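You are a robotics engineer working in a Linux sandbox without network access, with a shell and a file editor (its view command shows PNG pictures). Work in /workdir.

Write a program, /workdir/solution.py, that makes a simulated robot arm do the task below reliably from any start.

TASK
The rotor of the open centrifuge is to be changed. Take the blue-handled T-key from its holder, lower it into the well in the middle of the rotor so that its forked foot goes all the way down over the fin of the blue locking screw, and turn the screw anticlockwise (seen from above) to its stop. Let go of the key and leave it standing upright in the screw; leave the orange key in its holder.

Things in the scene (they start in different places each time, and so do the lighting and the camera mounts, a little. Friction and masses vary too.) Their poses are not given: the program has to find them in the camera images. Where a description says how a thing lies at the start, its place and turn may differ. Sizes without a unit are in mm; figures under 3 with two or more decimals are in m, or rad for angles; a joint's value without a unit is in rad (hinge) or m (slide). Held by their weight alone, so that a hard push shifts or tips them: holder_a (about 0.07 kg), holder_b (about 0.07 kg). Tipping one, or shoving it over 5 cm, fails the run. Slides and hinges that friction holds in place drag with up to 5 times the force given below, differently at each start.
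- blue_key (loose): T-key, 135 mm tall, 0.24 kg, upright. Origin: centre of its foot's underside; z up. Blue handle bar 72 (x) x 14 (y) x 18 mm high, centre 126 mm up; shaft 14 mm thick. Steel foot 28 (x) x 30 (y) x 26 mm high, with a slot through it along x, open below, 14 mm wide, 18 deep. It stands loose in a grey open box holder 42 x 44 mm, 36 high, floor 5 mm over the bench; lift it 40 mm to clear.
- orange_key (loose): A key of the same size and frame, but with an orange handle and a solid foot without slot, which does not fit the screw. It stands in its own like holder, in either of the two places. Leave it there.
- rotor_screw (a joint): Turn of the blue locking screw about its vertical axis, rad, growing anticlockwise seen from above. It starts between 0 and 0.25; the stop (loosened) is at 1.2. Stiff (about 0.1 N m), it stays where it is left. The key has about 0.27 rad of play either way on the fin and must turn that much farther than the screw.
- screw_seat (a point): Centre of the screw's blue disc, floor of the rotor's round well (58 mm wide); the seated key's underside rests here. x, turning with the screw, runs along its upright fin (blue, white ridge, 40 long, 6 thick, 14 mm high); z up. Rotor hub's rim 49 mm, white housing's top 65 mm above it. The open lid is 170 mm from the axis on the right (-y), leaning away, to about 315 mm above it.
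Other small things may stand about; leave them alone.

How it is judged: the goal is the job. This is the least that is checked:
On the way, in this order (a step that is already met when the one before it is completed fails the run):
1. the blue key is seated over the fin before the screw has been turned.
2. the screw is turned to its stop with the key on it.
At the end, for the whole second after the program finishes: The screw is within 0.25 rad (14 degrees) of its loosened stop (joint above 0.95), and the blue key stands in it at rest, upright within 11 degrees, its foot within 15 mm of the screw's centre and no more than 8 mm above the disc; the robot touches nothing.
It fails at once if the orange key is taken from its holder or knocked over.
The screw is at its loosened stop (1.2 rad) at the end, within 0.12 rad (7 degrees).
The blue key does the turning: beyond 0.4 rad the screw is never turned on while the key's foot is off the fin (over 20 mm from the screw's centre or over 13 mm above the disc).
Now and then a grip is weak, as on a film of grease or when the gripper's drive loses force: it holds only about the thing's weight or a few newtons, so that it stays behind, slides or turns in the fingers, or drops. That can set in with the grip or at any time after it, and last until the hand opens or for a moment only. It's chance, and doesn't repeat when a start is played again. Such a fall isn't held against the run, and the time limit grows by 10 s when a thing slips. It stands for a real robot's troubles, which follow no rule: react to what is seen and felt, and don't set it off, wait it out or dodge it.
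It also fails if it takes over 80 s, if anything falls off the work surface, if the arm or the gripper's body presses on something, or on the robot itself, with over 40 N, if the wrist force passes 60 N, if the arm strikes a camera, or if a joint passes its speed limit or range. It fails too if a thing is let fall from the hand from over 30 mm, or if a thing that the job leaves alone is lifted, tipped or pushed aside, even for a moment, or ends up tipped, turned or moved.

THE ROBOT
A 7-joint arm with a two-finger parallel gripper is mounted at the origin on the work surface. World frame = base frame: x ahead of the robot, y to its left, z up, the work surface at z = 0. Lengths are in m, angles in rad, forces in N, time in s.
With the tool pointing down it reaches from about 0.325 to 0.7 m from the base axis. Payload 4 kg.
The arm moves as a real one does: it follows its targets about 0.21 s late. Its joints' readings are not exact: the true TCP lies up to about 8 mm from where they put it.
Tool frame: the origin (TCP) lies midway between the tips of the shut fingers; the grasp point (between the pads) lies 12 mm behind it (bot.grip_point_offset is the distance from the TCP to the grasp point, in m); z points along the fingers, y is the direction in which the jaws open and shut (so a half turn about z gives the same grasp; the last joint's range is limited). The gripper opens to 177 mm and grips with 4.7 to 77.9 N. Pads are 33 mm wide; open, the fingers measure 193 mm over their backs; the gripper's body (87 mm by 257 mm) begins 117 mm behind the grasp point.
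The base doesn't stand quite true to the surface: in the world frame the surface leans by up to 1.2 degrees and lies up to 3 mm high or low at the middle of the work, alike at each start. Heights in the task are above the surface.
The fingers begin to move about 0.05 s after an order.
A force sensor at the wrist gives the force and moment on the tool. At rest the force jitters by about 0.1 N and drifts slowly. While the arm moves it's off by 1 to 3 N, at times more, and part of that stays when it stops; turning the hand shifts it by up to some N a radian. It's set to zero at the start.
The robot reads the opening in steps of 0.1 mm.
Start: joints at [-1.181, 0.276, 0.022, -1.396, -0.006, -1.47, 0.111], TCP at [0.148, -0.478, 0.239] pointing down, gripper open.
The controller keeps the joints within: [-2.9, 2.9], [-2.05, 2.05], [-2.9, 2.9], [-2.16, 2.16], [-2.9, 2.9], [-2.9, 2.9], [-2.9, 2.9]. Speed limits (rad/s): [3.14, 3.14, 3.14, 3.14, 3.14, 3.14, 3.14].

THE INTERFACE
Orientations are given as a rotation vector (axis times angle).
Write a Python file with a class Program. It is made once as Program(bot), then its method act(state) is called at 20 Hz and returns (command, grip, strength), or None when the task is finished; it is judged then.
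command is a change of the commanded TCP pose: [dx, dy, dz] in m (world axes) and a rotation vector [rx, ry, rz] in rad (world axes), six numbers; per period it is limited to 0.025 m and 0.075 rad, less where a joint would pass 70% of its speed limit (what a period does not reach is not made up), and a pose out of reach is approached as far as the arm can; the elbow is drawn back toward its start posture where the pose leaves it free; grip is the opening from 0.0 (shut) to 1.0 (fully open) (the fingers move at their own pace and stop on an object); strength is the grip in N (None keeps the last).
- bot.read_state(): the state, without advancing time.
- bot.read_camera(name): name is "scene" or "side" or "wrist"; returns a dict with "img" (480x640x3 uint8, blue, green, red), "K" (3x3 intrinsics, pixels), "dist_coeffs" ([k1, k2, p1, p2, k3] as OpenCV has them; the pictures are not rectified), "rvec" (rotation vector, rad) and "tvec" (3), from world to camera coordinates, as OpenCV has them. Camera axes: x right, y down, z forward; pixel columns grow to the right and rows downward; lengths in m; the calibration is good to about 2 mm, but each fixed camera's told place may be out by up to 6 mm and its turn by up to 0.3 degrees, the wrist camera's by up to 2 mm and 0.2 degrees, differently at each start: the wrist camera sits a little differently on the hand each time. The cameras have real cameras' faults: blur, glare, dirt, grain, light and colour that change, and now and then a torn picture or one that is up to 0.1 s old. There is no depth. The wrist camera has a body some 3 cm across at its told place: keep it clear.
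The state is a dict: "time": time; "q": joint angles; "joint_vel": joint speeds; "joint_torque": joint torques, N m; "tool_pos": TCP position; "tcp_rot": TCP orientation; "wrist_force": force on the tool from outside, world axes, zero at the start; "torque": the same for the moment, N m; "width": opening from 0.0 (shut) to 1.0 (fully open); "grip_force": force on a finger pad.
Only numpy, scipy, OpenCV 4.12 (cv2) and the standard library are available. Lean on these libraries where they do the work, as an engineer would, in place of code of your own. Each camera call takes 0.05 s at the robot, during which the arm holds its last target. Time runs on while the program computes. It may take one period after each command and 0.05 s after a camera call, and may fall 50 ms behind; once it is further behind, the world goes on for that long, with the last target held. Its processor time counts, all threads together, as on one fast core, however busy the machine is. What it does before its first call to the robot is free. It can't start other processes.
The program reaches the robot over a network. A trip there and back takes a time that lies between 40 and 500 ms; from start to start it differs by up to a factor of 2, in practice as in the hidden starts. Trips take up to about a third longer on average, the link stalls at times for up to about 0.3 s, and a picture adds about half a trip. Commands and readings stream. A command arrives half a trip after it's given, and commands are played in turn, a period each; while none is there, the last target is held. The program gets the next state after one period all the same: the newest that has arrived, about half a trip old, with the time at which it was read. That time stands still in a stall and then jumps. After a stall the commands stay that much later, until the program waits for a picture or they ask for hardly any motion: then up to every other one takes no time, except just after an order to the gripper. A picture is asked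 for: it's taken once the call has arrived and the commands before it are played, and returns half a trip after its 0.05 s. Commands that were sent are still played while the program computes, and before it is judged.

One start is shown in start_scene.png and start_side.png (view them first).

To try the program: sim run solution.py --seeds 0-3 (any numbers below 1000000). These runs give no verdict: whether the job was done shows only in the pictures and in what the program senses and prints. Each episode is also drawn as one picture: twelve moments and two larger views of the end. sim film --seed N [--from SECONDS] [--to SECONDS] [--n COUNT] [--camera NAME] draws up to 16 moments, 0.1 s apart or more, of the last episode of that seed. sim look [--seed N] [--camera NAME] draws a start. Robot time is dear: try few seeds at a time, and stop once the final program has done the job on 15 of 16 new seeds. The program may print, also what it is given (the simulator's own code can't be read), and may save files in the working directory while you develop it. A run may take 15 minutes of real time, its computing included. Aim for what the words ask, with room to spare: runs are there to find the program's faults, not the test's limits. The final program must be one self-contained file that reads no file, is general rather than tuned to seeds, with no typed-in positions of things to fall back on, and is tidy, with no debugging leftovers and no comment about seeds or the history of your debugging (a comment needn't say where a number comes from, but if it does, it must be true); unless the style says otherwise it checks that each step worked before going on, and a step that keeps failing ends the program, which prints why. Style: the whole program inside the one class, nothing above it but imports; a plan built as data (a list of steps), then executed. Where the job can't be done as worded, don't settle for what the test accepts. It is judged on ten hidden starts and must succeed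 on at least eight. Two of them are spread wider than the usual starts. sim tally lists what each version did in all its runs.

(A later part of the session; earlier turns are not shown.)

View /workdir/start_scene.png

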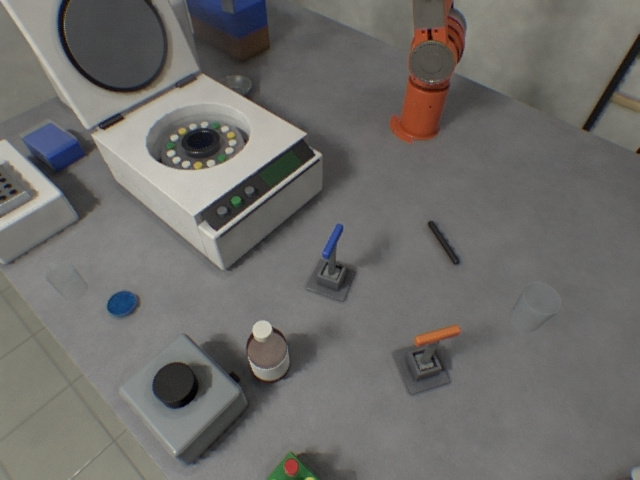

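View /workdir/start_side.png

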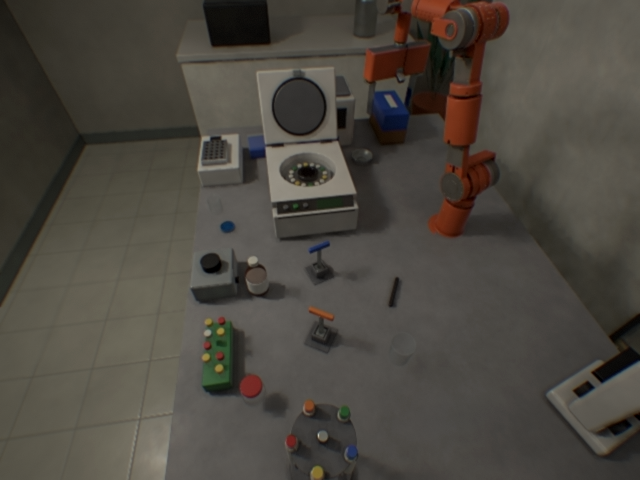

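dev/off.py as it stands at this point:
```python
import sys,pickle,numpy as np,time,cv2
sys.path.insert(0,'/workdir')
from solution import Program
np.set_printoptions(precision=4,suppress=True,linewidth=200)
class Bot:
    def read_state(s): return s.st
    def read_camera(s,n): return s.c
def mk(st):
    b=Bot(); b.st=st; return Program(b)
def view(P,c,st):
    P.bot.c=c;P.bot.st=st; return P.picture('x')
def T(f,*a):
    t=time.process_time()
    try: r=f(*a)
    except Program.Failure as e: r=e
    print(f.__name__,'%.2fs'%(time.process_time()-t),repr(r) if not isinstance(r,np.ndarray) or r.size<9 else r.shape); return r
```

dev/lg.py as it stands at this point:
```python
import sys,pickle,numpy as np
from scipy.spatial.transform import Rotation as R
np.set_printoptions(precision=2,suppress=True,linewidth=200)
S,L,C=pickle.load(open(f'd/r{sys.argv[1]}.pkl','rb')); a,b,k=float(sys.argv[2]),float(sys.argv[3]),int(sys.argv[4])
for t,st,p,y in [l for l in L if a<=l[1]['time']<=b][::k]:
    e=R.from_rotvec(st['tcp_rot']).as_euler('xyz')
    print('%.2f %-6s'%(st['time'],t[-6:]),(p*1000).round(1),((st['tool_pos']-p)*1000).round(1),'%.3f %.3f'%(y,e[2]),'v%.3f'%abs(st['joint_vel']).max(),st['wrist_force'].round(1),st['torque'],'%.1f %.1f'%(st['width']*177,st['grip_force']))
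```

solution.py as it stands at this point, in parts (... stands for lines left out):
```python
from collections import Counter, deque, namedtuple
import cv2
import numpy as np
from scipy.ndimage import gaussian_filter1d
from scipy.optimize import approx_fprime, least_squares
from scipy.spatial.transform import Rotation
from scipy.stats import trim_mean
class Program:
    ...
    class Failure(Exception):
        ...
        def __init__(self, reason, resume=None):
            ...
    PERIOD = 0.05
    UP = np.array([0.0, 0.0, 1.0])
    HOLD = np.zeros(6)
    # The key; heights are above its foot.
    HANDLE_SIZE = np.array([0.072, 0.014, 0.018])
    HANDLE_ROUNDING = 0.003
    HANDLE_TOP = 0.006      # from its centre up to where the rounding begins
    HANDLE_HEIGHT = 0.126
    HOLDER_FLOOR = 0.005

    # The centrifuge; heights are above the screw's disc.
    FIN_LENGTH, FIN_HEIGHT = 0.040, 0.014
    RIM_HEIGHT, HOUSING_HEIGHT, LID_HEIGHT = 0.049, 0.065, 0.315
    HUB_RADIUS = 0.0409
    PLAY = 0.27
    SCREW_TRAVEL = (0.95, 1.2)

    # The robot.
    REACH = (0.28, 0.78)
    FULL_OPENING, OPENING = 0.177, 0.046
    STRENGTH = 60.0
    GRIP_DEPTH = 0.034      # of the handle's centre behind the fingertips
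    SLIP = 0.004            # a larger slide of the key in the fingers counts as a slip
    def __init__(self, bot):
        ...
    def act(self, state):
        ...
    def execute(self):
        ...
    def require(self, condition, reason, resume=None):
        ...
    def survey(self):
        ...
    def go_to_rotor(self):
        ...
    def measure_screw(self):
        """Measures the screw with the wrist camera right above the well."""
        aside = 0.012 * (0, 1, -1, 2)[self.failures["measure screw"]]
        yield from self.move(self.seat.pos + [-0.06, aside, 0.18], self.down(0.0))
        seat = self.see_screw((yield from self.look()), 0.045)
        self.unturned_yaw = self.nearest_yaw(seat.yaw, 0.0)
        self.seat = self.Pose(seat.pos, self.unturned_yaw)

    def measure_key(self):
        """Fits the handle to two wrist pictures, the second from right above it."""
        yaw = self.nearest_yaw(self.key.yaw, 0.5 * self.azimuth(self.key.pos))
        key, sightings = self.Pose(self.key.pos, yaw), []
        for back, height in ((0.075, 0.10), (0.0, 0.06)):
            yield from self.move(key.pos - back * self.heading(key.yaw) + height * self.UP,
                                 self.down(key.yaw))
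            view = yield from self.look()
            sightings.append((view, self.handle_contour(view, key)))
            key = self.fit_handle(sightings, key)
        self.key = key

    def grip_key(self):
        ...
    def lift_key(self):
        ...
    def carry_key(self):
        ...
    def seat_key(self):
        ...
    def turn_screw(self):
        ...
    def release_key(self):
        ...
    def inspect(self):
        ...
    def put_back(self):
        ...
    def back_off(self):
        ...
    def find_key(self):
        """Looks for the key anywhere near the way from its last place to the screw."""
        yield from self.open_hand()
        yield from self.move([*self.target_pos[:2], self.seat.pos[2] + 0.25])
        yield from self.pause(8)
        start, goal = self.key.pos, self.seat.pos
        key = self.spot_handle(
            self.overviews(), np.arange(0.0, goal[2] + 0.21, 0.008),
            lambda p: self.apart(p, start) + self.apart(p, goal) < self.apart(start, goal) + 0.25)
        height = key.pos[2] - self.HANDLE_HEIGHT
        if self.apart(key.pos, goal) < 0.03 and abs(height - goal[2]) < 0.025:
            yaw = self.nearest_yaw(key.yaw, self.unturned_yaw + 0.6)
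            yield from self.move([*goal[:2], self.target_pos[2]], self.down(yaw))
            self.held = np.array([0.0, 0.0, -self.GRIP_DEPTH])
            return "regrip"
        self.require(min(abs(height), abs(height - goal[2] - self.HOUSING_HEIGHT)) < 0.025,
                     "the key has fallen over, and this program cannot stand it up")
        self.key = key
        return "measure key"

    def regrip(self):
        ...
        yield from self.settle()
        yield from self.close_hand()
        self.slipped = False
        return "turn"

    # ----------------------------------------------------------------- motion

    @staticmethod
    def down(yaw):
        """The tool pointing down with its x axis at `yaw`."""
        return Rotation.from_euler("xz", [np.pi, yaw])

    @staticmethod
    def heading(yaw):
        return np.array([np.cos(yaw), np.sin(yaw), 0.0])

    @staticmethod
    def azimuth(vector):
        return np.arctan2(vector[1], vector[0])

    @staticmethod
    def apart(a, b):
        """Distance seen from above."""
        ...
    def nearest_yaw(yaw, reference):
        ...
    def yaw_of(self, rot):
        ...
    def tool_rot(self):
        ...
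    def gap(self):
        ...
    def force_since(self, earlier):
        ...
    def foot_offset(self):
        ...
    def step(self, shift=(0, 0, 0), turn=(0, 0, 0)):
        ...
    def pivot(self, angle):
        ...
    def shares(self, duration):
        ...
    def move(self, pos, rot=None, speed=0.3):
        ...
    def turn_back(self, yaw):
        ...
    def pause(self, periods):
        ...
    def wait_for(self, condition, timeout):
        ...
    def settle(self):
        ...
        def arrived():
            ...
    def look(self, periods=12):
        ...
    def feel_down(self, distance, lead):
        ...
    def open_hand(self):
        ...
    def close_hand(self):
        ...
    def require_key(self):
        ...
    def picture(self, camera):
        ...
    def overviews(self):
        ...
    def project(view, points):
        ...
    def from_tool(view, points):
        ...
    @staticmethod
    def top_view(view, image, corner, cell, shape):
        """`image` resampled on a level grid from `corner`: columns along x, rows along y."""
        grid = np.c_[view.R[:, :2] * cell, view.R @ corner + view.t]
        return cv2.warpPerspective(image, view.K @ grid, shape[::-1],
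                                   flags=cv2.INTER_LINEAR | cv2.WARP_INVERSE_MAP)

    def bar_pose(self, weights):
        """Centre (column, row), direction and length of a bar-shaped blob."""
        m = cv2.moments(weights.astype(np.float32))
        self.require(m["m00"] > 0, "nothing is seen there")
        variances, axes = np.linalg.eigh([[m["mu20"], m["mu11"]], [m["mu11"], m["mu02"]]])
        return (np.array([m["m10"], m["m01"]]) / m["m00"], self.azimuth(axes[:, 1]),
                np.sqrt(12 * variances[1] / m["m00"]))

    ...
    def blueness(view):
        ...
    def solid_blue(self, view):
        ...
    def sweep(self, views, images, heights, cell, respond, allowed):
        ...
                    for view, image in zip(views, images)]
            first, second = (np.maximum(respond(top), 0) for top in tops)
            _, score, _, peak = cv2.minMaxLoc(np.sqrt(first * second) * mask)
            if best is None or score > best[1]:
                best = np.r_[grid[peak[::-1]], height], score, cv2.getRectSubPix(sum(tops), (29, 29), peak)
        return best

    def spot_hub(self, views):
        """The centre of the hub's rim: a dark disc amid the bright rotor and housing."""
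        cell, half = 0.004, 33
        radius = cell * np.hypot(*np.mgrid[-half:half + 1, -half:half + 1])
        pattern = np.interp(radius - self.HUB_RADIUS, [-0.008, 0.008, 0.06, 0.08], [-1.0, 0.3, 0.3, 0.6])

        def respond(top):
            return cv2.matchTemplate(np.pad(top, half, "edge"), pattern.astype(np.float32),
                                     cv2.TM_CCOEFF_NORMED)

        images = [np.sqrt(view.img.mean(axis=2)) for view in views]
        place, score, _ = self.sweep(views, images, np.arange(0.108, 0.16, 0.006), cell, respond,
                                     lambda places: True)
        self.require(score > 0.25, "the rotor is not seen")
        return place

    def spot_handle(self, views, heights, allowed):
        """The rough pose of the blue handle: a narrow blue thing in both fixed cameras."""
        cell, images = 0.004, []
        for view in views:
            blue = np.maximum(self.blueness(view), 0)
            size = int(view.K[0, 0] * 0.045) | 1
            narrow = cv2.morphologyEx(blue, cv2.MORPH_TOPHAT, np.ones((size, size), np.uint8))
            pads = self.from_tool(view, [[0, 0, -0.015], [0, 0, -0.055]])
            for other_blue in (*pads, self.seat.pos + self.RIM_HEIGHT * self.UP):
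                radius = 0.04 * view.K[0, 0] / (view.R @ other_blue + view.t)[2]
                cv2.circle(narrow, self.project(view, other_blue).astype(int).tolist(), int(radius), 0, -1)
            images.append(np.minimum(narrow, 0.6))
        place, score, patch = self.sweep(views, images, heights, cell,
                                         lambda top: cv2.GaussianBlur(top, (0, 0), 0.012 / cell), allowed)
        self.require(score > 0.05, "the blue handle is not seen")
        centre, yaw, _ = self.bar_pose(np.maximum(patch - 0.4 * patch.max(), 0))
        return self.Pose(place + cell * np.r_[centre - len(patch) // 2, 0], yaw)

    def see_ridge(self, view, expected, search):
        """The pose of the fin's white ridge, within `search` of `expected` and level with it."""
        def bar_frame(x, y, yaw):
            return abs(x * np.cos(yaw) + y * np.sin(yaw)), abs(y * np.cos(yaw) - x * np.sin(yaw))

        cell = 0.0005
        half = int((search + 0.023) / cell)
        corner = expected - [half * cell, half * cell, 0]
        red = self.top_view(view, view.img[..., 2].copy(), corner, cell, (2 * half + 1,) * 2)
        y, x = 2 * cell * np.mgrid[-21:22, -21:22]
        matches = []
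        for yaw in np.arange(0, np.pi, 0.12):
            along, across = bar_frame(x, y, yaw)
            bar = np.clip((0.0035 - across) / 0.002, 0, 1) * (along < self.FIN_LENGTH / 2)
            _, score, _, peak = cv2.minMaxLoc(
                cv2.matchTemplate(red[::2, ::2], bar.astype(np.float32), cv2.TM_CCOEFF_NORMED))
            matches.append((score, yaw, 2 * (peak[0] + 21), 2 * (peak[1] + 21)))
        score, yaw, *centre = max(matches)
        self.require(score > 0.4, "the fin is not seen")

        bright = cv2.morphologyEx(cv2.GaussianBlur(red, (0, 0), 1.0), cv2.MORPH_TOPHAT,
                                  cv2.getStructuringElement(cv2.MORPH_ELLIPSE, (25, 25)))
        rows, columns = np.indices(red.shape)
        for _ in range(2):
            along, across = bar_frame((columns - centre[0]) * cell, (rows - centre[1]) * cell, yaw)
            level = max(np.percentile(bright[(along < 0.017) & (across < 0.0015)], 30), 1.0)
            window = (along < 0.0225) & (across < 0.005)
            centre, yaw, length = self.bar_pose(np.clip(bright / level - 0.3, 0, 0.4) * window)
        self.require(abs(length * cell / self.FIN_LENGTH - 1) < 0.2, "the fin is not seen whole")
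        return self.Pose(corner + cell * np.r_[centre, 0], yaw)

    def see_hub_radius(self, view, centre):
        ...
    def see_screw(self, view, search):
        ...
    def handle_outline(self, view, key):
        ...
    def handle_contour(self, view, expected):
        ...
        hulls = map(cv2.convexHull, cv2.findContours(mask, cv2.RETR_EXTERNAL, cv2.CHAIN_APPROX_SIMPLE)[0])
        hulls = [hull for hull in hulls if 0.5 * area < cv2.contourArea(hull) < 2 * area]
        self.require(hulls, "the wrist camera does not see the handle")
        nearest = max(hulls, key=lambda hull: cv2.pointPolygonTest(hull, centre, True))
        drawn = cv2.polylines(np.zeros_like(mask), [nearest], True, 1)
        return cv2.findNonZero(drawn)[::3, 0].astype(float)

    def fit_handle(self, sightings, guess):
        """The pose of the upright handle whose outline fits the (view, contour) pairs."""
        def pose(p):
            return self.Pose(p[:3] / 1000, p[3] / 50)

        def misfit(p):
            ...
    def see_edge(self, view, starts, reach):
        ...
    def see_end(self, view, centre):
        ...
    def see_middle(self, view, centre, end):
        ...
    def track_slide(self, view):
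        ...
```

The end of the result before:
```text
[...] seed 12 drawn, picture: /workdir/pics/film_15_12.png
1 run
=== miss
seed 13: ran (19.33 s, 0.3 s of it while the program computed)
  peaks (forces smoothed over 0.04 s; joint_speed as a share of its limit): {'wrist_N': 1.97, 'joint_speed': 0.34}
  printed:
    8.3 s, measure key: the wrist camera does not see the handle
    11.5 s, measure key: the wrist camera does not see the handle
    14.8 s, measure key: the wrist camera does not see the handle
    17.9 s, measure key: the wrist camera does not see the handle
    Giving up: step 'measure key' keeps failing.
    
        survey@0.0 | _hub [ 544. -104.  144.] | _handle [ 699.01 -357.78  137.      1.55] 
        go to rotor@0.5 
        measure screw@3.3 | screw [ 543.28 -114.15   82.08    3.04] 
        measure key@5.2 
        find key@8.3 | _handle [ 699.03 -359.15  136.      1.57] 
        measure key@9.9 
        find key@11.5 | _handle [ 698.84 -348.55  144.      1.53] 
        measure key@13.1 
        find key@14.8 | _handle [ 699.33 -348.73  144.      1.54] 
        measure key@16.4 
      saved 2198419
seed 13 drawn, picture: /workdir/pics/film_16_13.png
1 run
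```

```bash
cd /workdir; cat > dev/t7.py <<'E'
from off import *
rows=[]
for n in ('2197884','2198419'):
    S,L,C=pickle.load(open(f'd/r{n}.pkl','rb')); P=mk(S[0][3]); O=[]
    for s in S[:2]:
        v=view(P,*s[2:]); blue=np.maximum(P.blueness(v),0); size=int(v.K[0,0]*.045)|1
        O+=[s[2]['img'],cv2.cvtColor(np.clip(cv2.morphologyEx(blue,cv2.MORPH_TOPHAT,np.ones((size,size),np.uint8))*300,0,255).astype(np.uint8),8)]
    rows.append(np.hstack(O))
cv2.imwrite('m.png',np.vstack(rows))
E
python3 dev/t7.py
```

View /workdir/m.png

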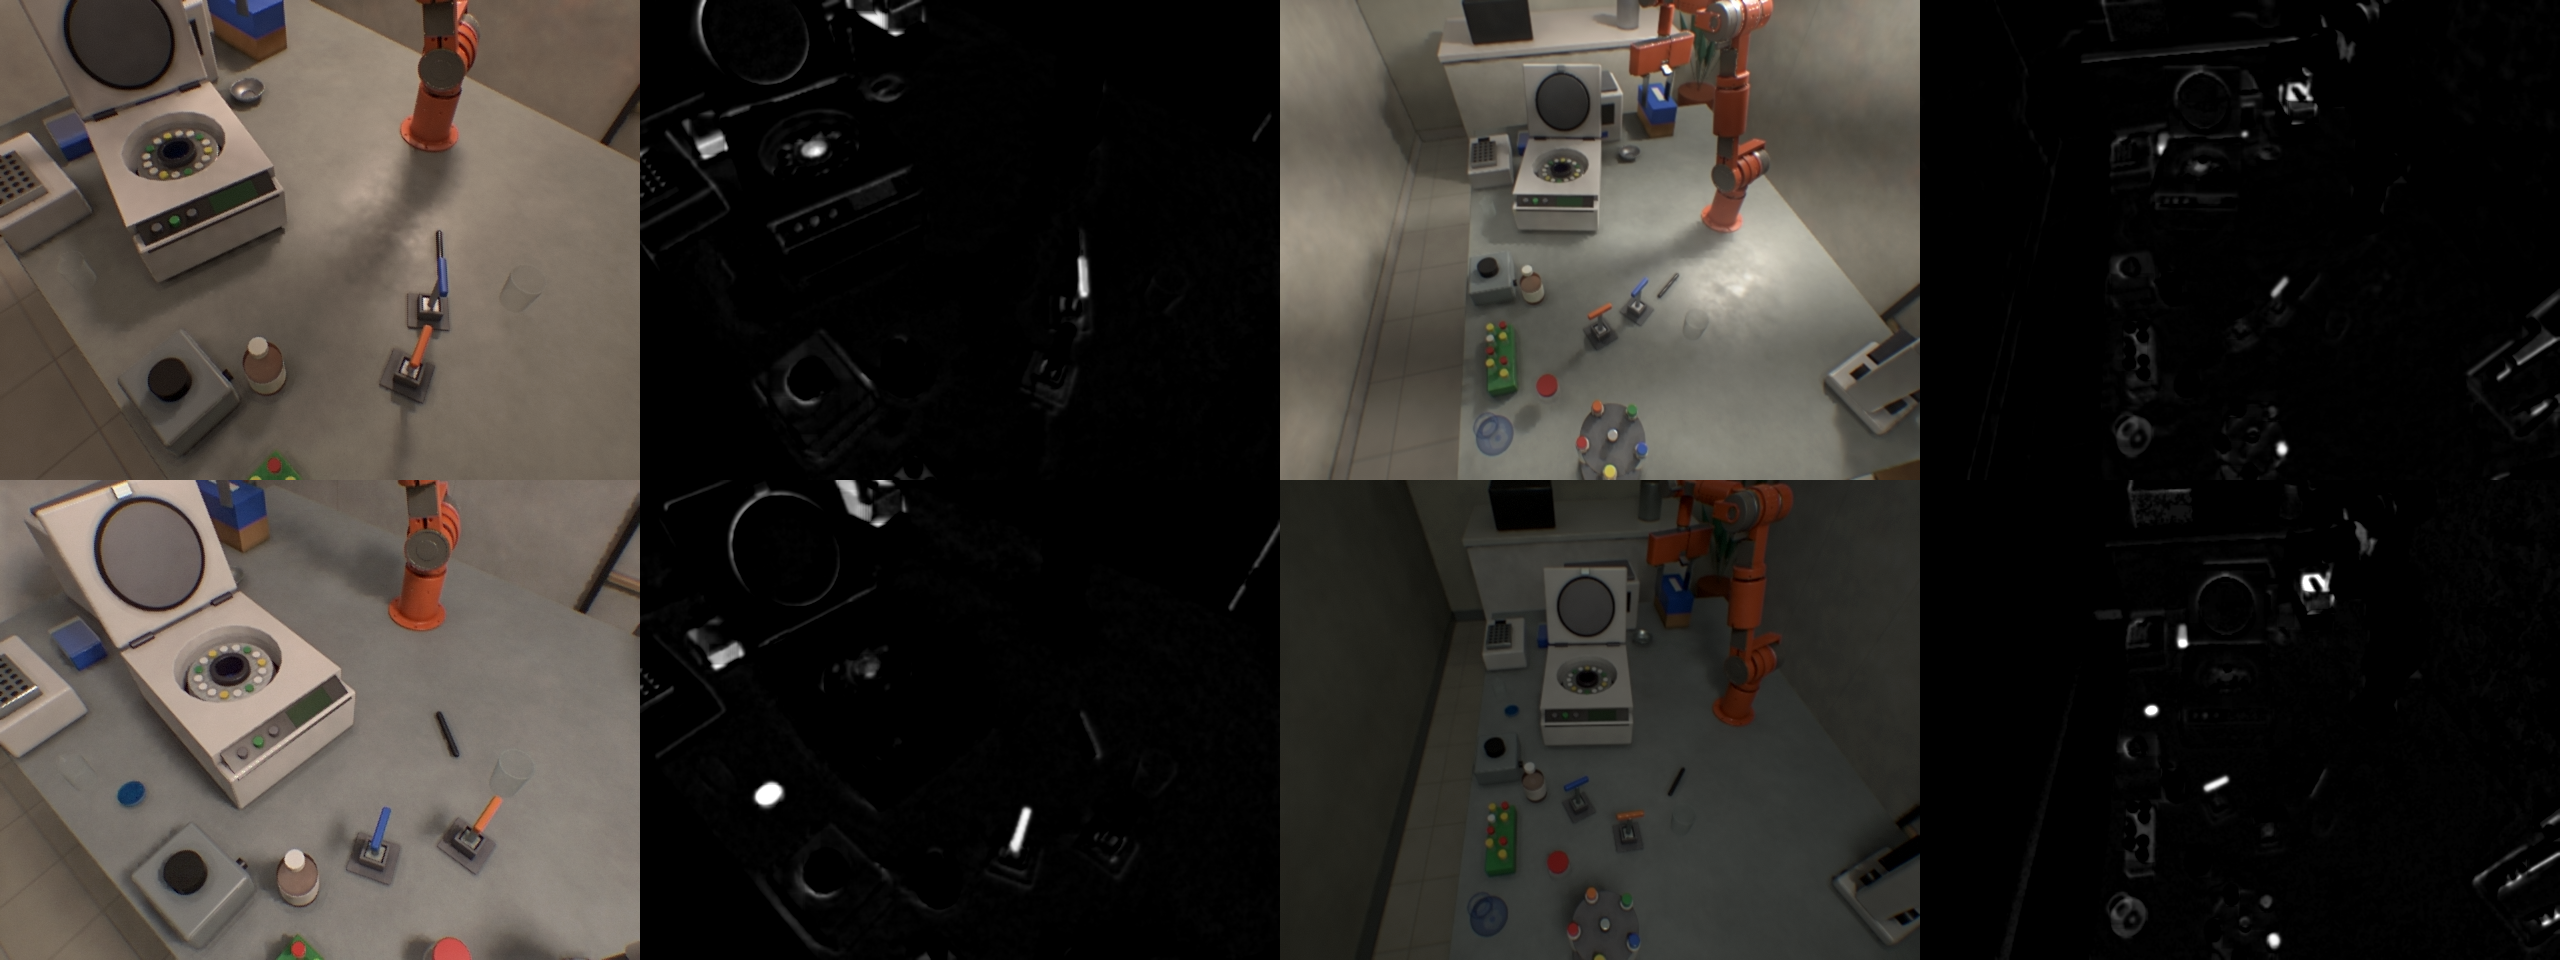

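```bash
cd /workdir; python3 - <<'E'
s=open('solution.py').read()
def rep(a,b,n=1):
    global s
    assert s.count(a)==n,(a,s.count(a)); s=s.replace(a,b)
def between(a,b,new):
    global s
    i=s.index(a); j=s.index(b,i); s=s[:i]+new+s[j:]
between("    def spot_handle","    def see_ridge",'''    def spot_handle(self, views, heights, allowed):
        """The rough pose of the handle: a lone blue bar of its size in both fixed cameras.

        Places on the lid's side of the rotor are left out, as the hand cannot go there.
        """
        cell, half = 0.005, 11
        y, x = cell * np.mgrid[-half:half + 1, -half:half + 1]
        bars = []
        for yaw in np.arange(0, np.pi, np.pi / 8):
            along, across = self.bar_frame(x, y, yaw)
            bar = (along < self.HANDLE_SIZE[0] / 2 + 0.003) * np.exp(-(across / 0.013) ** 2)
            bars.append(bar.astype(np.float32))

        def respond(top):
            padded = np.pad(top, half)
            shape = np.max([cv2.matchTemplate(padded, bar, cv2.TM_CCORR_NORMED) for bar in bars], axis=0)
            colour = np.minimum(cv2.GaussianBlur(top, (0, 0), 0.008 / cell) / 0.2, 1)
            return cv2.GaussianBlur(shape ** 2 * colour, (0, 0), 0.004 / cell)

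        images = []
        for view in views:
            blue = np.clip(self.blueness(view) - 0.08, 0, 0.6)
            pads = self.from_tool(view, [[0, 0, -0.015], [0, 0, -0.055]])
            for other_blue in (*pads, self.seat.pos + self.RIM_HEIGHT * self.UP):
                radius = 0.04 * view.K[0, 0] / (view.R @ other_blue + view.t)[2]
                cv2.circle(blue, self.project(view, other_blue).astype(int).tolist(), int(radius), 0, -1)
            images.append(blue)
        place, score, patch = self.sweep(views, images, heights, cell, respond,
                                         lambda p: allowed(p) & (p[..., 1] > self.seat.pos[1] - 0.04))
        self.require(score > 0.2, "the blue handle is not seen")
        centre, yaw, _ = self.bar_pose(np.maximum(patch - 0.4 * patch.max(), 0))
        return self.Pose(place + cell * np.r_[centre - len(patch) // 2, 0], yaw)

''')
between("        def bar_frame(x, y, yaw):","        cell = 0.0005","")
rep("= bar_frame(","= self.bar_frame(",2)
rep("    def bar_pose",'''    @staticmethod
    def bar_frame(x, y, yaw):
        """Distances along and across a bar through the origin."""
        return abs(x * np.cos(yaw) + y * np.sin(yaw)), abs(y * np.cos(yaw) - x * np.sin(yaw))

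    def bar_pose''')
rep("(29, 29)","(23, 23)")
rep("np.arange(0.0, goal[2] + 0.21, 0.008)","np.arange(0.0, goal[2] + 0.21, 0.01)")
open('solution.py','w').write(s)
E
cat > dev/t8.py <<'E'
from off import *
import glob
cv2.setNumThreads(1)
for f in sorted(glob.glob('d/r*.pkl')):
    S,L,C=pickle.load(open(f,'rb')); P=mk(S[0][3]); V=[view(P,*s[2:]) for s in S[:2]]
    sw=P.sweep; out=[]
    def w(views,images,heights,cell,respond,allowed):
        r=sw(views,images,heights,cell,respond,allowed)
        far=lambda p:P.apart(p,r[0])>.1
        a=sw(views,images,heights,cell,respond,lambda p:allowed(p)&far(p)); b=sw(views,images,heights,cell,respond,far)
        out.append('%s %.2f next %.2f anywhere %.2f'%(r[0].round(3),r[1],a[1],b[1])); return r
    P.sweep=w; t=time.process_time()
    P.seat=P.Pose(P.spot_hub(V)-[0,0,.049],0)
    k=P.spot_handle(V,.131+np.array([-.006,0,.006]),lambda p:P.apart(p,P.seat.pos)>.15)
    F=[r for i,nm,r in C if nm=='fit_handle']
    print(f[3:10],*out,'err',((k.pos-F[0][0])*1000).round() if F else '', round(P.nearest_yaw(k.yaw-F[0][1],0),2) if F else '','%.2f'%((time.process_time()-t)/3))
E
python3 dev/t8.py
```

```text
2189759 [ 0.58  -0.228  0.138] 0.88 next 0.48 anywhere 0.48 [0.44  0.22  0.137] 0.78 next 0.02 anywhere 0.33 err [ 4. -3. 14.] 0.01 0.16
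2189817 [ 0.528 -0.232  0.138] 0.87 next 0.38 anywhere 0.38 [0.425 0.435 0.137] 0.70 next 0.00 anywhere 0.41 err [11.  2. 10.] 0.03 0.14
2189904 [ 0.488 -0.224  0.126] 0.80 next 0.62 anywhere 0.62 [0.395 0.46  0.131] 0.68 next 0.02 anywhere 0.30 err [ 6. -8.  8.] 0.01 0.14
2194563 [ 0.568 -0.036  0.12 ] 0.85 next 0.41 anywhere 0.41 [0.34  0.32  0.131] 0.76 next 0.01 anywhere 0.31 err [-0. -5.  6.] 0.03 0.14
2194580 [ 0.504 -0.112  0.12 ] 0.77 next 0.60 anywhere 0.60 [0.475 0.24  0.125] 0.69 next 0.00 anywhere 0.31 err [ 1. -7. -2.] 0.03 0.18
2194582 [ 0.548 -0.196  0.126] 0.86 next 0.59 anywhere 0.59 [0.425 0.295 0.131] 0.61 next 0.01 anywhere 0.44 err [ 2. -7. 13.] 0.05 0.13
2194621 [ 0.604 -0.2    0.15 ] 0.86 next 0.54 anywhere 0.54 [0.52  0.465 0.137] 0.69 next 0.00 anywhere 0.31 err [ 5. -1. 17.] -0.02 0.14
2195299 [ 0.532 -0.116  0.132] 0.86 next 0.47 anywhere 0.47 [0.535 0.325 0.125] 0.66 next 0.01 anywhere 0.37 err [ 3. -3.  0.] -0.01 0.14
2195302 [ 0.564 -0.076  0.126] 0.69 next 0.57 anywhere 0.57 [0.41  0.205 0.137] 0.64 next 0.01 anywhere 0.37 err [ 6. -5.  7.] 0.04 0.14
2197592 [ 0.552 -0.192  0.132] 0.80 next 0.53 anywhere 0.53 [0.465 0.145 0.131] 0.79 next 0.01 anywhere 0.34 err [-0. -1. 10.] 0.01 0.27
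2197884 [ 0.584 -0.264  0.138] 0.81 next 0.62 anywhere 0.62 [0.435 0.32  0.137] 0.69 next 0.07 anywhere 0.42 err   0.21
2198419 [ 0.544 -0.104  0.144] 0.89 next 0.51 anywhere 0.51 [0.62  0.32  0.137] 0.73 next 0.00 anywhere 0.44 err   0.14
```

```bash
cd /workdir; python3 - <<'E'
s=open('solution.py').read()
def between(a,b,new):
    global s
    i=s.index(a); j=s.index(b,i); s=s[:i]+new+s[j:]
between("    def spot_hub","        images = [np.sqrt",'''    def spot_hub(self, views):
        """The centre of the hub's rim: a dark disc in the bright housing, ringed by tube caps."""
        cell, half = 0.004, 33
        y, x = cell * np.mgrid[-half:half + 1, -half:half + 1]
        radius, angle = np.hypot(x, y), np.arctan2(y, x)
        disc = np.interp(radius - self.HUB_RADIUS, [-0.008, 0.008, 0.06, 0.08], [-1.0, 0.3, 0.3, 0.6])
        ring = np.exp(-((radius - self.CAP_RING_RADIUS) / 0.008) ** 2)
        patterns = [disc, ring * np.cos(self.CAPS * angle), ring * np.sin(self.CAPS * angle)]

        def respond(top):
            detail = top - cv2.GaussianBlur(top, (0, 0), 2)
            dark, *caps = (
                cv2.matchTemplate(np.pad(image, half, "edge"), pattern.astype(np.float32), cv2.TM_CCOEFF_NORMED)
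                for image, pattern in zip((top, detail, detail), patterns))
            return dark * cv2.dilate(np.hypot(*caps), np.ones((9, 9), np.uint8)) ** 0.5

''')
s=s.replace("    PLAY = 0.27","    CAPS, CAP_RING_RADIUS = 16, 0.065\n    PLAY = 0.27")
open('solution.py','w').write(s)
E
python3 dev/t8.py | cut -c1-62,125-
cat > dev/t9.py <<'E'
from off import *
d=pickle.load(open('d/p0.pkl','rb')); P=mk(d['st'])
for i in range(1,17):
    c=dict(d['scene']); c['img']=cv2.imread(f'looks/scene_{i}.png'); v=view(P,c,d['st'])
    sw=Program.sweep.__get__(P); out=[]
    def w(views,images,heights,cell,respond,allowed):
        r=sw(views,images,[.13],cell,respond,allowed); a=sw(views,images,[.13],cell,respond,lambda p:allowed(p)&(P.apart(p,r[0])>.1))
        out.append('%s %.2f next %.2f'%(r[0].round(2),r[1],a[1])); return r[0],1,r[2]
    P.sweep=w; P.seat=P.Pose(P.spot_hub([v,v])-[0,0,.049],0); P.spot_handle([v,v],[.13],lambda p:P.apart(p,P.seat.pos)>.15); print(i,*out)
E
python3 dev/t9.py
```

```text
2189759 [ 0.576 -0.24   0.126] 0.52 next 0.13 anywhere 0.13 [0.] 0.01 0.29
2189817 [ 0.52  -0.26   0.114] 0.50 next 0.12 anywhere 0.12 [0.] 0.03 0.24
2189904 [ 0.488 -0.216  0.132] 0.49 next 0.25 anywhere 0.25 [0.] 0.01 0.24
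2194563 [ 0.568 -0.028  0.126] 0.34 next 0.12 anywhere 0.12 [0.] 0.03 0.25
2194580 [ 0.5   -0.124  0.108] 0.46 next 0.23 anywhere 0.23 [0.] 0.03 0.26
2194582 [ 0.544 -0.208  0.114] 0.52 next 0.19 anywhere 0.19 [0.] 0.05 0.25
2194621 [ 0.596 -0.236  0.12 ] 0.47 next 0.17 anywhere 0.17 [0.] -0.02 0.26
2195299 [ 0.532 -0.116  0.132] 0.39 next 0.13 anywhere 0.13 [0.] -0.01 0.44
2195302 [ 0.56 -0.08  0.12] 0.30 next 0.12 anywhere 0.12 [0.410.04 0.42
2197592 [ 0.548 -0.212  0.114] 0.48 next 0.21 anywhere 0.21 [0.] 0.01 0.27
2197884 [ 0.58  -0.272  0.132] 0.49 next 0.23 anywhere 0.23 [0
2198419 [ 0.54  -0.12   0.126] 0.45 next 0.14 anywhere 0.14 [0
1 [ 0.5  -0.25  0.13] 0.52 next 0.36 [0.36 0.47 0.13] 0.65 next 0.03
2 [ 0.51 -0.22  0.13] 0.49 next 0.15 [0.39 0.45 0.13] 0.64 next 0.02
3 [ 0.57 -0.22  0.13] 0.57 next 0.31 [0.42 0.23 0.13] 0.72 next 0.03
4 [ 0.58 -0.19  0.13] 0.48 next 0.42 [0.44 0.28 0.13] 0.49 next 0.01
5 [ 0.55 -0.02  0.13] 0.25 next 0.16 [0.32 0.35 0.13] 0.77 next 0.03
6 [ 0.51 -0.12  0.13] 0.44 next 0.43 [0.46 0.24 0.13] 0.62 next 0.25
7 [ 0.6  -0.22  0.13] 0.49 next 0.21 [0.5  0.5  0.13] 0.70 next 0.25
8 [ 0.59 -0.04  0.13] 0.23 next 0.12 [0.4  0.22 0.13] 0.68 next 0.00
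9 [ 0.52 -0.12  0.13] 0.41 next 0.16 [0.52 0.33 0.13] 0.73 next 0.03
10 [ 0.51 -0.22  0.13] 0.52 next 0.23 [0.43 0.14 0.13] 0.78 next 0.02
11 [ 0.58 -0.27  0.13] 0.51 next 0.15 [0.43 0.32 0.13] 0.64 next 0.14
12 [0.43 0.01 0.13] 0.40 next 0.14 [0.64 0.32 0.13] 0.70 next 0.02
13 [ 0.57 -0.1   0.13] 0.37 next 0.17 [0.61 0.33 0.13] 0.64 next 0.01
14 [ 0.59 -0.06  0.13] 0.51 next 0.32 [0.38 0.33 0.13] 0.77 next 0.09
15 [ 0.5  -0.21  0.13] 0.49 next 0.16 [0.5  0.26 0.13] 0.67 next 0.10
16 [ 0.48 -0.22  0.13] 0.25 next 0.16 [0.48 0.34 0.13] 0.71 next 0.19
```

```bash
cd /workdir; python3 - <<'E'
s=open('solution.py').read()
def rep(a,b,n=1):
    global s
    assert s.count(a)==n,(a,s.count(a)); s=s.replace(a,b)
rep("np.arange(0.108, 0.16, 0.006)","np.linspace(*self.RIM_OVER_BENCH, 4)")
rep("    CAPS, CAP","    RIM_OVER_BENCH = (0.122, 0.14)\n    CAPS, CAP")
rep("heights are above the screw's disc.","heights are above the screw's disc unless named otherwise.")
rep("score > 0.25","score > 0.14")
rep("self.look()), 0.045)","self.look()), 0.055)")
open('solution.py','w').write(s)
E
for p in slide:11 well:12 miss:13; do m=${p%:*}; (cat solution.py dev/tail.py dev/inj.py; echo "MODE='$m'") > dev/run_$m.py; echo "=== $m"; sim run dev/run_$m.py --seeds ${p#*:}; done
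```

```text
=== slide
seed 11: ran (42.78 s, 0.29 s of it while the program computed)
  peaks (forces smoothed over 0.04 s; joint_speed as a share of its limit): {'wrist_N': 14.49, 'joint_speed': 0.31}
  printed:
    20.1 s: the key has slid 11 mm in the fingers
    Done: the screw is at its stop and the key stands in it.
    
        survey@0.0 | _hub [ 580. -284.  122.] | _handle [435.06 320.64 137.    -2.45] 
        go to rotor@0.7 
        measure screw@3.5 | screw [ 579.87 -263.37   79.73    2.92] 
        measure key@5.7 | handle [427.72 323.9  122.64   0.68] | handle [427.41 323.48 129.29   0.68] 
        grip@10.5 | end -37.3 | middle 0.6 
        lift@13.6 | end -37.1 
        carry@15.2 | end -31.1 | screw [ 578.87 -262.81   77.73    2.93] 
        seat@20.9 | contact -0.5 
        regrip@29.1 
        turn@32.1 
        release@38.6 
        inspect@40.3 | end -41.56 | middle 1.8 
          turn: max yaw-fin 1.57, peak tz 1.42 
      saved 2200229
seed 11 drawn, picture: /workdir/pics/film_17_11.png
1 run
=== well
seed 12: ran (49.5 s, 0.26 s of it while the program computed)
  peaks (forces smoothed over 0.04 s; joint_speed as a share of its limit): {'wrist_N': 37.35, 'joint_speed': 0.34}
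  printed:
    36.0 s, seat: the key gives way in the fingers
    Done: the screw is at its stop and the key stands in it.
    
        survey@0.0 | _hub [444. -12. 140.] | _handle [646.19 305.94 131.    -3.08] 
        go to rotor@0.5 
        measure screw@3.3 | screw [442.16 -15.83  83.66   3.07] 
        measure key@5.2 | handle [643.56 312.96 124.71   0.05] | handle [643.41 312.6  130.61   0.06] 
        grip@9.0 | end -36.9 | middle 0.1 
        lift@11.9 | end -36.9 
        carry@13.4 | end -36.9 | screw [441.29 -15.85  84.89   3.07] 
        seat@18.2 
        regrip@36.0 
        turn@39.9 
        release@45.7 
        inspect@47.2 | end -37.98 | middle 1.5 
          turn: max yaw-fin 1.50, peak tz 1.35 
      saved 2201119
seed 12 drawn, picture: /workdir/pics/film_18_12.png
1 run
=== miss
seed 13: ran (37.38 s, 0.12 s of it while the program computed)
  peaks (forces smoothed over 0.04 s; joint_speed as a share of its limit): {'wrist_N': 16.66, 'joint_speed': 0.3}
  printed:
    Done: the screw is at its stop and the key stands in it.
    
        survey@0.0 | _hub [ 536. -128.  122.] | _handle [621.11 320.45 137.    -2.79] 
        go to rotor@0.5 
        measure screw@3.2 | screw [ 543.36 -113.98   82.14    3.04] 
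        measure key@5.0 | handle [619.18 324.03 126.4    0.35] | handle [619.12 323.82 130.65   0.35] 
        grip@9.1 | end -37.4 | middle 1.0 
        lift@12.2 | end -37.4 
        carry@13.5 | end -37.8 | screw [ 542.92 -114.01   82.45    3.04] 
        seat@18.6 | contact -0.1 
        turn@25.4 
        release@32.9 
        inspect@35.1 | end -38.3 | middle 2.73 
          turn: max yaw-fin 1.58, peak tz 1.39 
      saved 2201862
seed 13 drawn, picture: /workdir/pics/film_19_13.png
1 run
```

```bash
cd /workdir; python3 dev/lg.py 2201119 18.2 24 3; echo ...; python3 dev/lg.py 2201119 35 41 6; echo; python3 dev/lg.py 2201862 19 34 8; sim film --seed 12 --from 18 --to 21.5 --n 8 --camera wrist
```

```text
18.23 seat   [441.6 -15.8 283.6] [-23.7   1.1   2.2] -0.076 -0.076 v0.254 [ 0.9 -0.5 -1.5] [ 0.05  0.02 -0.02] 13.1 60.0
18.38 seat   [441.6 -15.8 274.2] [-9.7  0.2 11.3] -0.076 -0.077 v0.191 [ 0.9 -0.7 -1.9] [ 0.07 -0.02 -0.02] 13.1 60.0
18.52 seat   [441.6 -15.8 259.5] [-1.6 -0.2 25.5] -0.076 -0.077 v0.055 [ 0.3 -0.8 -1.7] [ 0.05 -0.03 -0.01] 13.1 60.0
18.68 seat   [441.6 -15.8 242.2] [-1.  -0.5 40.2] -0.076 -0.077 v0.146 [-0.2 -1.1 -1. ] [ 0.06  0.07 -0.03] 13.1 60.0
18.82 seat   [441.6 -15.8 224.9] [ 0.4 -0.4 46.9] -0.076 -0.077 v0.227 [ 0.4  0.3 -1. ] [ 0.06  0.01 -0.02] 13.1 60.0
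18.97 seat   [441.6 -15.8 210.2] [ 0.2 -0.4 47.2] -0.076 -0.077 v0.282 [ 0.9 -0.  -1.5] [ 0.06  0.03 -0.03] 13.1 60.0
19.12 seat   [441.6 -15.8 200.9] [ 0.1 -0.3 38.6] -0.076 -0.077 v0.297 [ 0.1 -0.6 -1.4] [ 0.05  0.01 -0.02] 13.1 60.0
19.27 seat   [441.6 -15.8 198.8] [ 0.5 -0.4 24.5] -0.076 -0.077 v0.268 [ 0.3 -0.8 -0.1] [ 0.06 -0.01 -0.01] 18.1 0.0
19.43 seat   [441.6 -15.8 198.8] [ 0.3 -0.7 11.3] -0.076 -0.077 v0.188 [ 1.  -1.   0.7] [-0.01 -0.   -0.03] 19.9 0.1
19.57 seat   [441.6 -15.8 198.8] [ 0.5 -1.5  5.7] -0.076 -0.076 v0.036 [-2.9 -1.6 21.1] [ 0.17  1.08 -0.01] 13.8 60.0
19.73 seat   [441.6 -15.8 198.8] [ 0.7 -1.9  5.5] -0.076 -0.077 v0.008 [-5.3 -0.1 34.4] [0.67 2.12 0.05] 13.8 60.0
19.88 seat   [441.6 -15.8 198.8] [ 0.7 -2.   5.4] -0.076 -0.077 v0.004 [-6.   0.2 36.4] [0.74 2.3  0.06] 13.8 60.0
20.02 seat   [441.6 -15.8 198.8] [ 0.7 -2.   5.4] -0.076 -0.077 v0.005 [-6.   0.4 36.8] [0.72 2.3  0.07] 13.8 60.0
20.18 seat   [441.6 -15.8 198.8] [ 0.7 -2.   5.4] -0.076 -0.077 v0.007 [-6.   0.3 36.9] [0.72 2.3  0.07] 13.8 60.0
20.32 seat   [441.6 -15.8 198.8] [ 0.7 -2.   5.4] -0.076 -0.077 v0.007 [-5.9  0.4 37. ] [0.72 2.29 0.07] 13.8 60.0
20.47 seat   [441.6 -15.8 198.8] [ 0.7 -2.   5.4] -0.076 -0.077 v0.006 [-5.9  0.3 37.1] [0.72 2.28 0.07] 13.8 60.0
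20.62 seat   [441.6 -15.8 198.8] [ 0.6 -2.   5.4] -0.076 -0.077 v0.007 [-5.9  0.3 37. ] [0.7  2.28 0.07] 13.8 60.0
20.77 seat   [441.6 -15.8 198.8] [ 0.6 -2.1  5.4] -0.076 -0.077 v0.006 [-5.9  0.5 37. ] [0.7  2.27 0.07] 13.8 60.0
20.93 seat   [441.6 -15.8 198.8] [ 0.6 -2.1  5.4] -0.076 -0.077 v0.007 [-5.9  0.7 36.8] [0.73 2.26 0.07] 13.8 60.0
21.07 seat   [441.  -13.7 198.8] [ 1.3 -4.1  5.4] -0.076 -0.077 v0.006 [-5.9  0.5 36.9] [0.74 2.27 0.07] 13.8 60.0
21.23 seat   [441.  -13.7 198.8] [ 1.3 -4.1  5.4] -0.076 -0.077 v0.008 [-5.8  0.4 36.9] [0.73 2.25 0.07] 13.8 60.0
21.38 seat   [441.  -13.7 198.8] [ 1.2 -4.   5.4] -0.076 -0.078 v0.017 [-5.5  0.4 36.2] [0.69 2.11 0.11] 13.8 60.0
21.51 seat   [441.  -13.7 198.8] [ 1.1 -4.   5.4] -0.076 -0.078 v0.007 [-5.2  0.3 35.9] [0.69 2.05 0.1 ] 13.8 60.0
21.68 seat   [441.  -13.7 198.8] [ 1.1 -3.9  5.4] -0.076 -0.078 v0.004 [-5.3  0.1 36. ] [0.69 2.04 0.08] 13.8 60.0
21.82 seat   [441.  -13.7 198.8] [ 1.1 -3.8  5.5] -0.076 -0.078 v0.004 [-5.3  0.1 35.9] [0.67 2.03 0.07] 13.8 60.0
21.98 seat   [441.  -13.7 198.8] [ 1.1 -3.8  5.5] -0.076 -0.077 v0.001 [-5.2  0.2 35.8] [0.63 2.01 0.07] 13.8 60.0
22.12 seat   [441.  -13.7 198.8] [ 1.1 -3.8  5.5] -0.076 -0.077 v0.001 [-5.   0.2 35.4] [0.62 1.97 0.06] 13.8 60.0
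22.27 seat   [441.  -13.7 198.8] [ 1.1 -3.8  5.5] -0.076 -0.077 v0.003 [-5.   0.1 35.5] [0.62 1.95 0.06] 13.8 60.0
22.42 seat   [441.  -13.7 198.8] [ 1.1 -3.8  5.5] -0.076 -0.077 v0.003 [-5.1  0.2 35.4] [0.62 1.96 0.06] 13.8 60.0
22.57 seat   [441.  -13.7 198.8] [ 1.1 -3.8  5.5] -0.076 -0.077 v0.004 [-4.8  0.  35.6] [0.62 1.96 0.06] 13.8 60.0
22.73 seat   [441.  -13.7 198.8] [ 1.1 -3.8  5.5] -0.076 -0.077 v0.004 [-5.   0.  35.4] [0.62 1.95 0.06] 13.8 60.0
22.88 seat   [441.  -13.7 198.8] [ 1.1 -3.8  5.5] -0.076 -0.077 v0.002 [-5.1  0.1 35.5] [0.62 1.95 0.06] 13.8 60.0
23.02 seat   [441.  -13.7 198.8] [ 1.1 -3.8  5.5] -0.076 -0.077 v0.003 [-5.1  0.  35.6] [0.62 1.96 0.06] 13.8 60.0
23.17 seat   [441.  -13.7 198.8] [ 1.1 -3.8  5.5] -0.076 -0.077 v0.003 [-5.1  0.1 35.4] [0.63 1.96 0.07] 13.8 60.0
23.32 seat   [441.  -13.7 198.8] [ 1.1 -3.8  5.5] -0.076 -0.077 v0.002 [-5.1  0.  35.4] [0.63 1.95 0.06] 13.8 60.0
23.48 seat   [441.  -13.7 198.8] [ 1.1 -3.8  5.5] -0.076 -0.077 v0.002 [-5.  -0.  35.5] [0.63 1.95 0.06] 13.8 60.0
23.62 seat   [441.  -13.7 198.8] [ 1.1 -3.8  5.5] -0.076 -0.077 v0.002 [-5.  -0.1 35.4] [0.62 1.95 0.07] 13.8 60.0
23.77 seat   [441.  -13.7 198.8] [ 1.1 -3.8  5.5] -0.076 -0.077 v0.002 [-4.9  0.1 35.4] [0.62 1.95 0.06] 13.8 60.0
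23.92 seat   [441.  -13.7 198.8] [ 1.1 -3.8  5.5] -0.076 -0.077 v0.002 [-5.   0.1 35.4] [0.62 1.95 0.06] 13.8 60.0
...
35.02 seat   [441.  -13.7 198.8] [ 1.1 -3.8  5.5] -0.076 -0.077 v0.001 [-5.1  0.1 35.5] [0.63 2.01 0.06] 13.8 60.0
35.33 seat   [441.  -13.7 198.8] [ 1.1 -3.8  5.5] -0.076 -0.077 v0.001 [-5.  -0.1 35.3] [0.63 2.02 0.06] 13.8 60.0
35.62 seat   [441.  -13.7 198.8] [ 1.1 -3.8  5.5] -0.076 -0.077 v0.001 [-5.1  0.1 35.4] [0.63 2.02 0.06] 13.8 60.0
35.92 seat   [441.  -13.7 198.8] [ 1.1 -3.8  5.5] -0.076 -0.077 v0.001 [-5.1 -0.  35.4] [0.63 2.01 0.06] 13.8 60.0
36.23 regrip [441.  -13.7 198.8] [ 1.1 -3.8  5.5] -0.076 -0.077 v0.001 [-5.1  0.2 35.6] [0.63 2.01 0.06] 13.8 60.0
36.52 regrip [441.  -13.7 198.8] [ 1.1 -3.8  5.5] -0.076 -0.077 v0.001 [-5.   0.1 35.5] [0.63 2.   0.06] 13.8 60.0
36.83 regrip [441.  -13.7 198.8] [ 1.1 -3.8  5.5] -0.076 -0.077 v0.001 [-5.1  0.2 35.4] [0.63 2.01 0.06] 13.8 60.0
37.12 regrip [441.  -13.7 198.8] [ 1.1 -3.8  5.5] -0.076 -0.077 v0.001 [-5.1  0.1 35.5] [0.62 2.02 0.06] 13.8 60.0
37.42 regrip [441.  -13.7 198.8] [ 1.1 -3.8  5.5] -0.076 -0.077 v0.001 [-5.   0.1 35.5] [0.63 2.01 0.06] 13.8 60.0
37.73 regrip [441.  -13.7 198.8] [ 1.1 -3.8  5.5] -0.076 -0.077 v0.001 [-5.   0.  35.4] [0.63 2.01 0.06] 13.8 60.0
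38.02 regrip [441.  -13.7 198.8] [ 1.7 -2.2  0.6] -0.076 -0.083 v0.074 [ 0.5 -4.9 -2.5] [-0.39 -0.04 -0.03] 21.7 0.0
38.32 regrip [441.2 -14.6 189.7] [-0.2  1.5  9.1] -0.076 -0.077 v0.014 [ 0.2 -0.6  0. ] [ 0.04 -0.   -0.01] 45.8 0.0
38.62 regrip [441.6 -15.8 176.9] [-0.4  2.6 18.4] -0.076 -0.075 v0.108 [ 0.2 -0.3  0.9] [ 0.04 -0.   -0.01] 46.0 0.0
38.92 regrip [441.6 -15.8 176.9] [-0.1  0.6  3.3] -0.076 -0.075 v0.078 [-0.2 -0.9  0.1] [ 0.04 -0.01 -0.02] 46.0 0.0
39.23 regrip [441.6 -15.8 176.9] [ 0.1 -0.5  0.3] -0.076 -0.076 v0.005 [ 0.4 -0.6  0.4] [ 0.05  0.01 -0.02] 46.0 0.0
39.52 regrip [441.6 -15.8 176.9] [ 0.1 -0.7  0.1] -0.076 -0.077 v0.001 [ 0.3 -0.5  0.5] [ 0.05  0.   -0.02] 44.6 0.0
39.82 regrip [441.6 -15.8 176.9] [ 0.  -0.7 -0. ] -0.076 -0.077 v0.002 [ 0.4 -0.7  0.2] [ 0.01  0.   -0.01] 13.1 60.0
40.12 turn   [441.6 -15.8 176.9] [ 0.  -0.7 -0. ] -0.076 -0.077 v0.001 [ 0.3 -0.7  0. ] [ 0.02 -0.01 -0.02] 13.1 60.0
40.41 turn   [441.6 -15.7 176.9] [ 0.  -0.7 -0. ] -0.001 -0.077 v0.001 [ 0.4 -0.9 -0.1] [-0.1  -0.02 -0.01] 13.1 60.0
40.73 turn   [441.6 -15.7 176.9] [ 0.2 -0.9 -0. ] 0.149 -0.055 v0.323 [ 0.5 -0.5  0. ] [ 0.16 -0.03 -0.03] 13.1 60.0

19.00 seat   [ 543.8 -111.1  257.9] [-5.9 -2.  26.5] -0.103 -0.104 v0.197 [ 1.9 -2.2 -2.6] [ 0.01 -0.02  0.05] 13.1 60.0
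19.39 seat   [ 543.8 -107.8  212.6] [ 0.2 -5.2 58.7] -0.103 -0.105 v0.245 [ 1.4 -0.9 -1.9] [ 0.02 -0.01  0.04] 13.1 60.0
19.80 seat   [ 543.8 -106.6  196.5] [ 0.5 -2.6 29.9] -0.103 -0.103 v0.281 [ 1.3 -2.  -2.4] [0.04 0.   0.06] 13.1 60.0
20.20 seat   [ 543.8 -106.6  196.5] [ 0.  -1.2  2.4] -0.103 -0.105 v0.053 [ 1.  -2.3 -2.7] [ 0.02 -0.01  0.06] 13.1 60.0
20.59 seat   [ 543.8 -106.6  196.5] [ 0.2  0.4 -0.2] -0.103 -0.104 v0.020 [ 1.5 -1.7 -2.8] [ 0.04 -0.    0.05] 13.1 60.0
20.99 seat   [ 543.6 -106.8  192.3] [ 0.3 -0.4  3.5] -0.103 -0.105 v0.015 [ 1.4 -1.9 -2.7] [ 0.01 -0.    0.05] 13.1 60.0
21.40 seat   [ 543.6 -106.8  189. ] [ 0.1 -0.6  3.5] -0.103 -0.105 v0.020 [ 1.2 -1.8 -2.3] [0.02 0.01 0.04] 13.1 60.0
21.80 seat   [ 543.6 -106.8  187.8] [ 0.1 -0.7  2.6] -0.103 -0.105 v0.023 [ 1.4 -1.7 -2.4] [0.02 0.   0.04] 13.1 60.0
22.21 seat   [ 543.6 -106.8  185.5] [ 0.2 -0.7  3.5] -0.103 -0.105 v0.007 [ 1.7 -1.7 -2.4] [0.02 0.01 0.04] 13.1 60.0
22.60 seat   [ 543.6 -106.8  183.5] [ 0.2 -1.   3.5] -0.103 -0.105 v0.013 [ 1.1 -2.1 -2.3] [-0.12  0.02  0.05] 13.1 60.0
23.00 seat   [ 543.6 -106.8  181.8] [ 0.  -1.5  3.5] -0.103 -0.106 v0.015 [ 1.4 -1.9 -2.6] [-0.17  0.03  0.05] 13.1 60.0
23.40 seat   [ 543.6 -106.8  180.2] [ 0.1 -1.5  3.5] -0.103 -0.104 v0.011 [ 1.1 -2.1 -2.7] [-0.16  0.02  0.05] 13.1 60.0
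23.71 seat   [ 543.6 -106.8  178.1] [ 0.  -1.4  3.5] -0.103 -0.105 v0.014 [ 1.2 -3.1 -2.5] [-0.37  0.04  0.06] 13.1 60.0
24.20 seat   [ 543.6 -106.8  175.4] [ 0.1 -1.3  3.5] -0.103 -0.105 v0.012 [ 0.5 -4.2 -2.5] [-0.77  0.08  0.07] 13.1 60.0
24.60 seat   [ 543.6 -106.8  172.6] [ 0.1 -1.2  3.5] -0.103 -0.104 v0.013 [ 0.9 -4.1 -2.3] [-0.76  0.09  0.07] 13.1 60.0
25.00 seat   [ 543.6 -106.8  171.2] [ 0.2 -1.4  3.2] -0.103 -0.105 v0.006 [-0.8 -3.1  6.8] [-0.43  0.61  0.08] 13.1 60.0
25.39 seat   [ 543.6 -106.8  177.4] [ 0.3 -1.5 -3.2] -0.103 -0.105 v0.001 [-2.4 -2.2 16. ] [0.04 1.19 0.1 ] 13.1 60.0
25.80 turn   [ 543.6 -106.8  177.4] [ 0.2 -1.4 -2.9] -0.103 -0.106 v0.007 [ 1.1 -4.5  0.1] [-0.83  0.04  0.09] 13.1 60.0
26.20 turn   [ 543.6 -106.6  177.4] [-0.3 -1.5 -1.7] 0.097 -0.096 v0.074 [ 0.9 -4.6 -2.4] [-1.01  0.07  0.03] 13.1 60.0
26.60 turn   [ 543.6 -106.5  177.4] [-0.3 -3.3  0.5] 0.297 0.063 v0.464 [ 0.6 -5.3 -3.3] [-1.32  0.37 -0.  ] 13.1 60.0
26.89 turn   [ 543.5 -106.3  177.4] [-0.7 -4.8  0.6] 0.497 0.205 v0.421 [ 0.5 -6.8 -3.1] [-1.67  0.55 -0.25] 13.1 60.0
27.40 turn   [ 543.4 -106.2  177.4] [-0.7 -5.1  0.6] 0.697 0.422 v0.427 [ 1.  -6.8 -3.2] [-1.79  0.34 -0.28] 13.1 60.0
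27.81 turn   [ 543.3 -106.1  177.4] [-0.7 -5.3  0.7] 0.897 0.620 v0.482 [ 2.4 -7.5 -3.8] [-1.91  0.1  -0.27] 13.1 60.0
28.20 turn   [ 543.2 -106.   177.4] [-0.6 -5.5  0.7] 1.072 0.816 v0.485 [ 2.2 -8.4 -4.4] [-1.99  0.07 -0.26] 13.1 60.0
28.60 turn   [ 543.2 -106.   177.4] [-0.5 -5.6  0.7] 1.080 1.009 v0.330 [ 3.  -8.  -3.6] [-2.04  0.06 -0.23] 13.1 60.0
29.00 turn   [ 543.1 -106.   177.4] [-0.6 -5.7  0.8] 1.135 1.055 v0.078 [ 3.4 -7.1 -4.4] [-1.74  0.05 -0.23] 13.1 60.0
29.41 turn   [ 543.1 -106.   177.4] [-0.6 -5.7  0.8] 1.186 1.106 v0.108 [ 4.2 -7.  -5.6] [-1.81 -0.22 -0.23] 13.1 60.0
29.80 turn   [ 543.1 -105.9  177.4] [-0.8 -5.7  0.8] 1.232 1.152 v0.132 [ 5.4 -7.2 -6.5] [-1.95 -0.73 -0.24] 13.1 60.0
30.20 turn   [ 543.  -105.9  177.4] [-0.7 -5.6  1.2] 1.279 1.199 v0.128 [ 5.9 -7.4 -7.2] [-1.94 -0.82 -0.24] 13.1 60.0
30.60 turn   [ 543.  -105.9  177.4] [-0.6 -5.4  1.7] 1.327 1.247 v0.126 [ 6.4 -7.2 -7.4] [-1.91 -0.84 -0.24] 13.1 60.0
31.00 turn   [ 543.  -105.9  177.4] [-0.6 -5.5  1.7] 1.375 1.295 v0.123 [ 6.3 -7.  -7.2] [-1.91 -0.83 -0.24] 13.1 60.0
31.39 turn   [ 542.9 -105.9  177.4] [-0.5 -5.4  1.8] 1.422 1.342 v0.123 [ 6.  -7.1 -6.9] [-1.91 -0.85 -0.24] 13.1 60.0
31.80 turn   [ 542.9 -105.9  177.4] [-0.5 -5.5  1.8] 1.470 1.390 v0.120 [ 7.  -6.8 -7.4] [-1.91 -0.89 -0.22] 13.1 60.0
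32.20 turn   [ 542.9 -105.9  177.4] [-0.5 -5.4  1.8] 1.514 1.434 v0.110 [ 6.8 -6.7 -6.9] [-1.8  -0.89 -0.72] 13.1 60.2
32.59 turn   [ 543.  -105.9  177.4] [-0.7 -5.5  1.8] 1.307 1.473 v0.087 [ 6.9 -6.1 -7. ] [-1.7  -0.94 -1.24] 13.3 60.7
33.00 elease [ 543.1 -105.9  177.4] [ 0.3 -3.4  2.4] 1.234 1.368 v0.553 [ 6.3 -4.1 -2.6] [-0.77 -0.88  0.07] 13.1 60.0
33.38 elease [ 543.1 -105.9  177.4] [1.9 3.7 1.4] 1.234 1.243 v0.059 [ 6.1 -2.5 -2.5] [-0.12 -0.81  0.09] 13.1 60.0
33.78 elease [ 543.1 -105.9  177.4] [0.8 0.2 0.1] 1.234 1.232 v0.011 [ 5.8 -1.9 -2.2] [-0.2  -0.75  0.09] 13.1 60.0
picture: /workdir/pics/part_0_12.png
```

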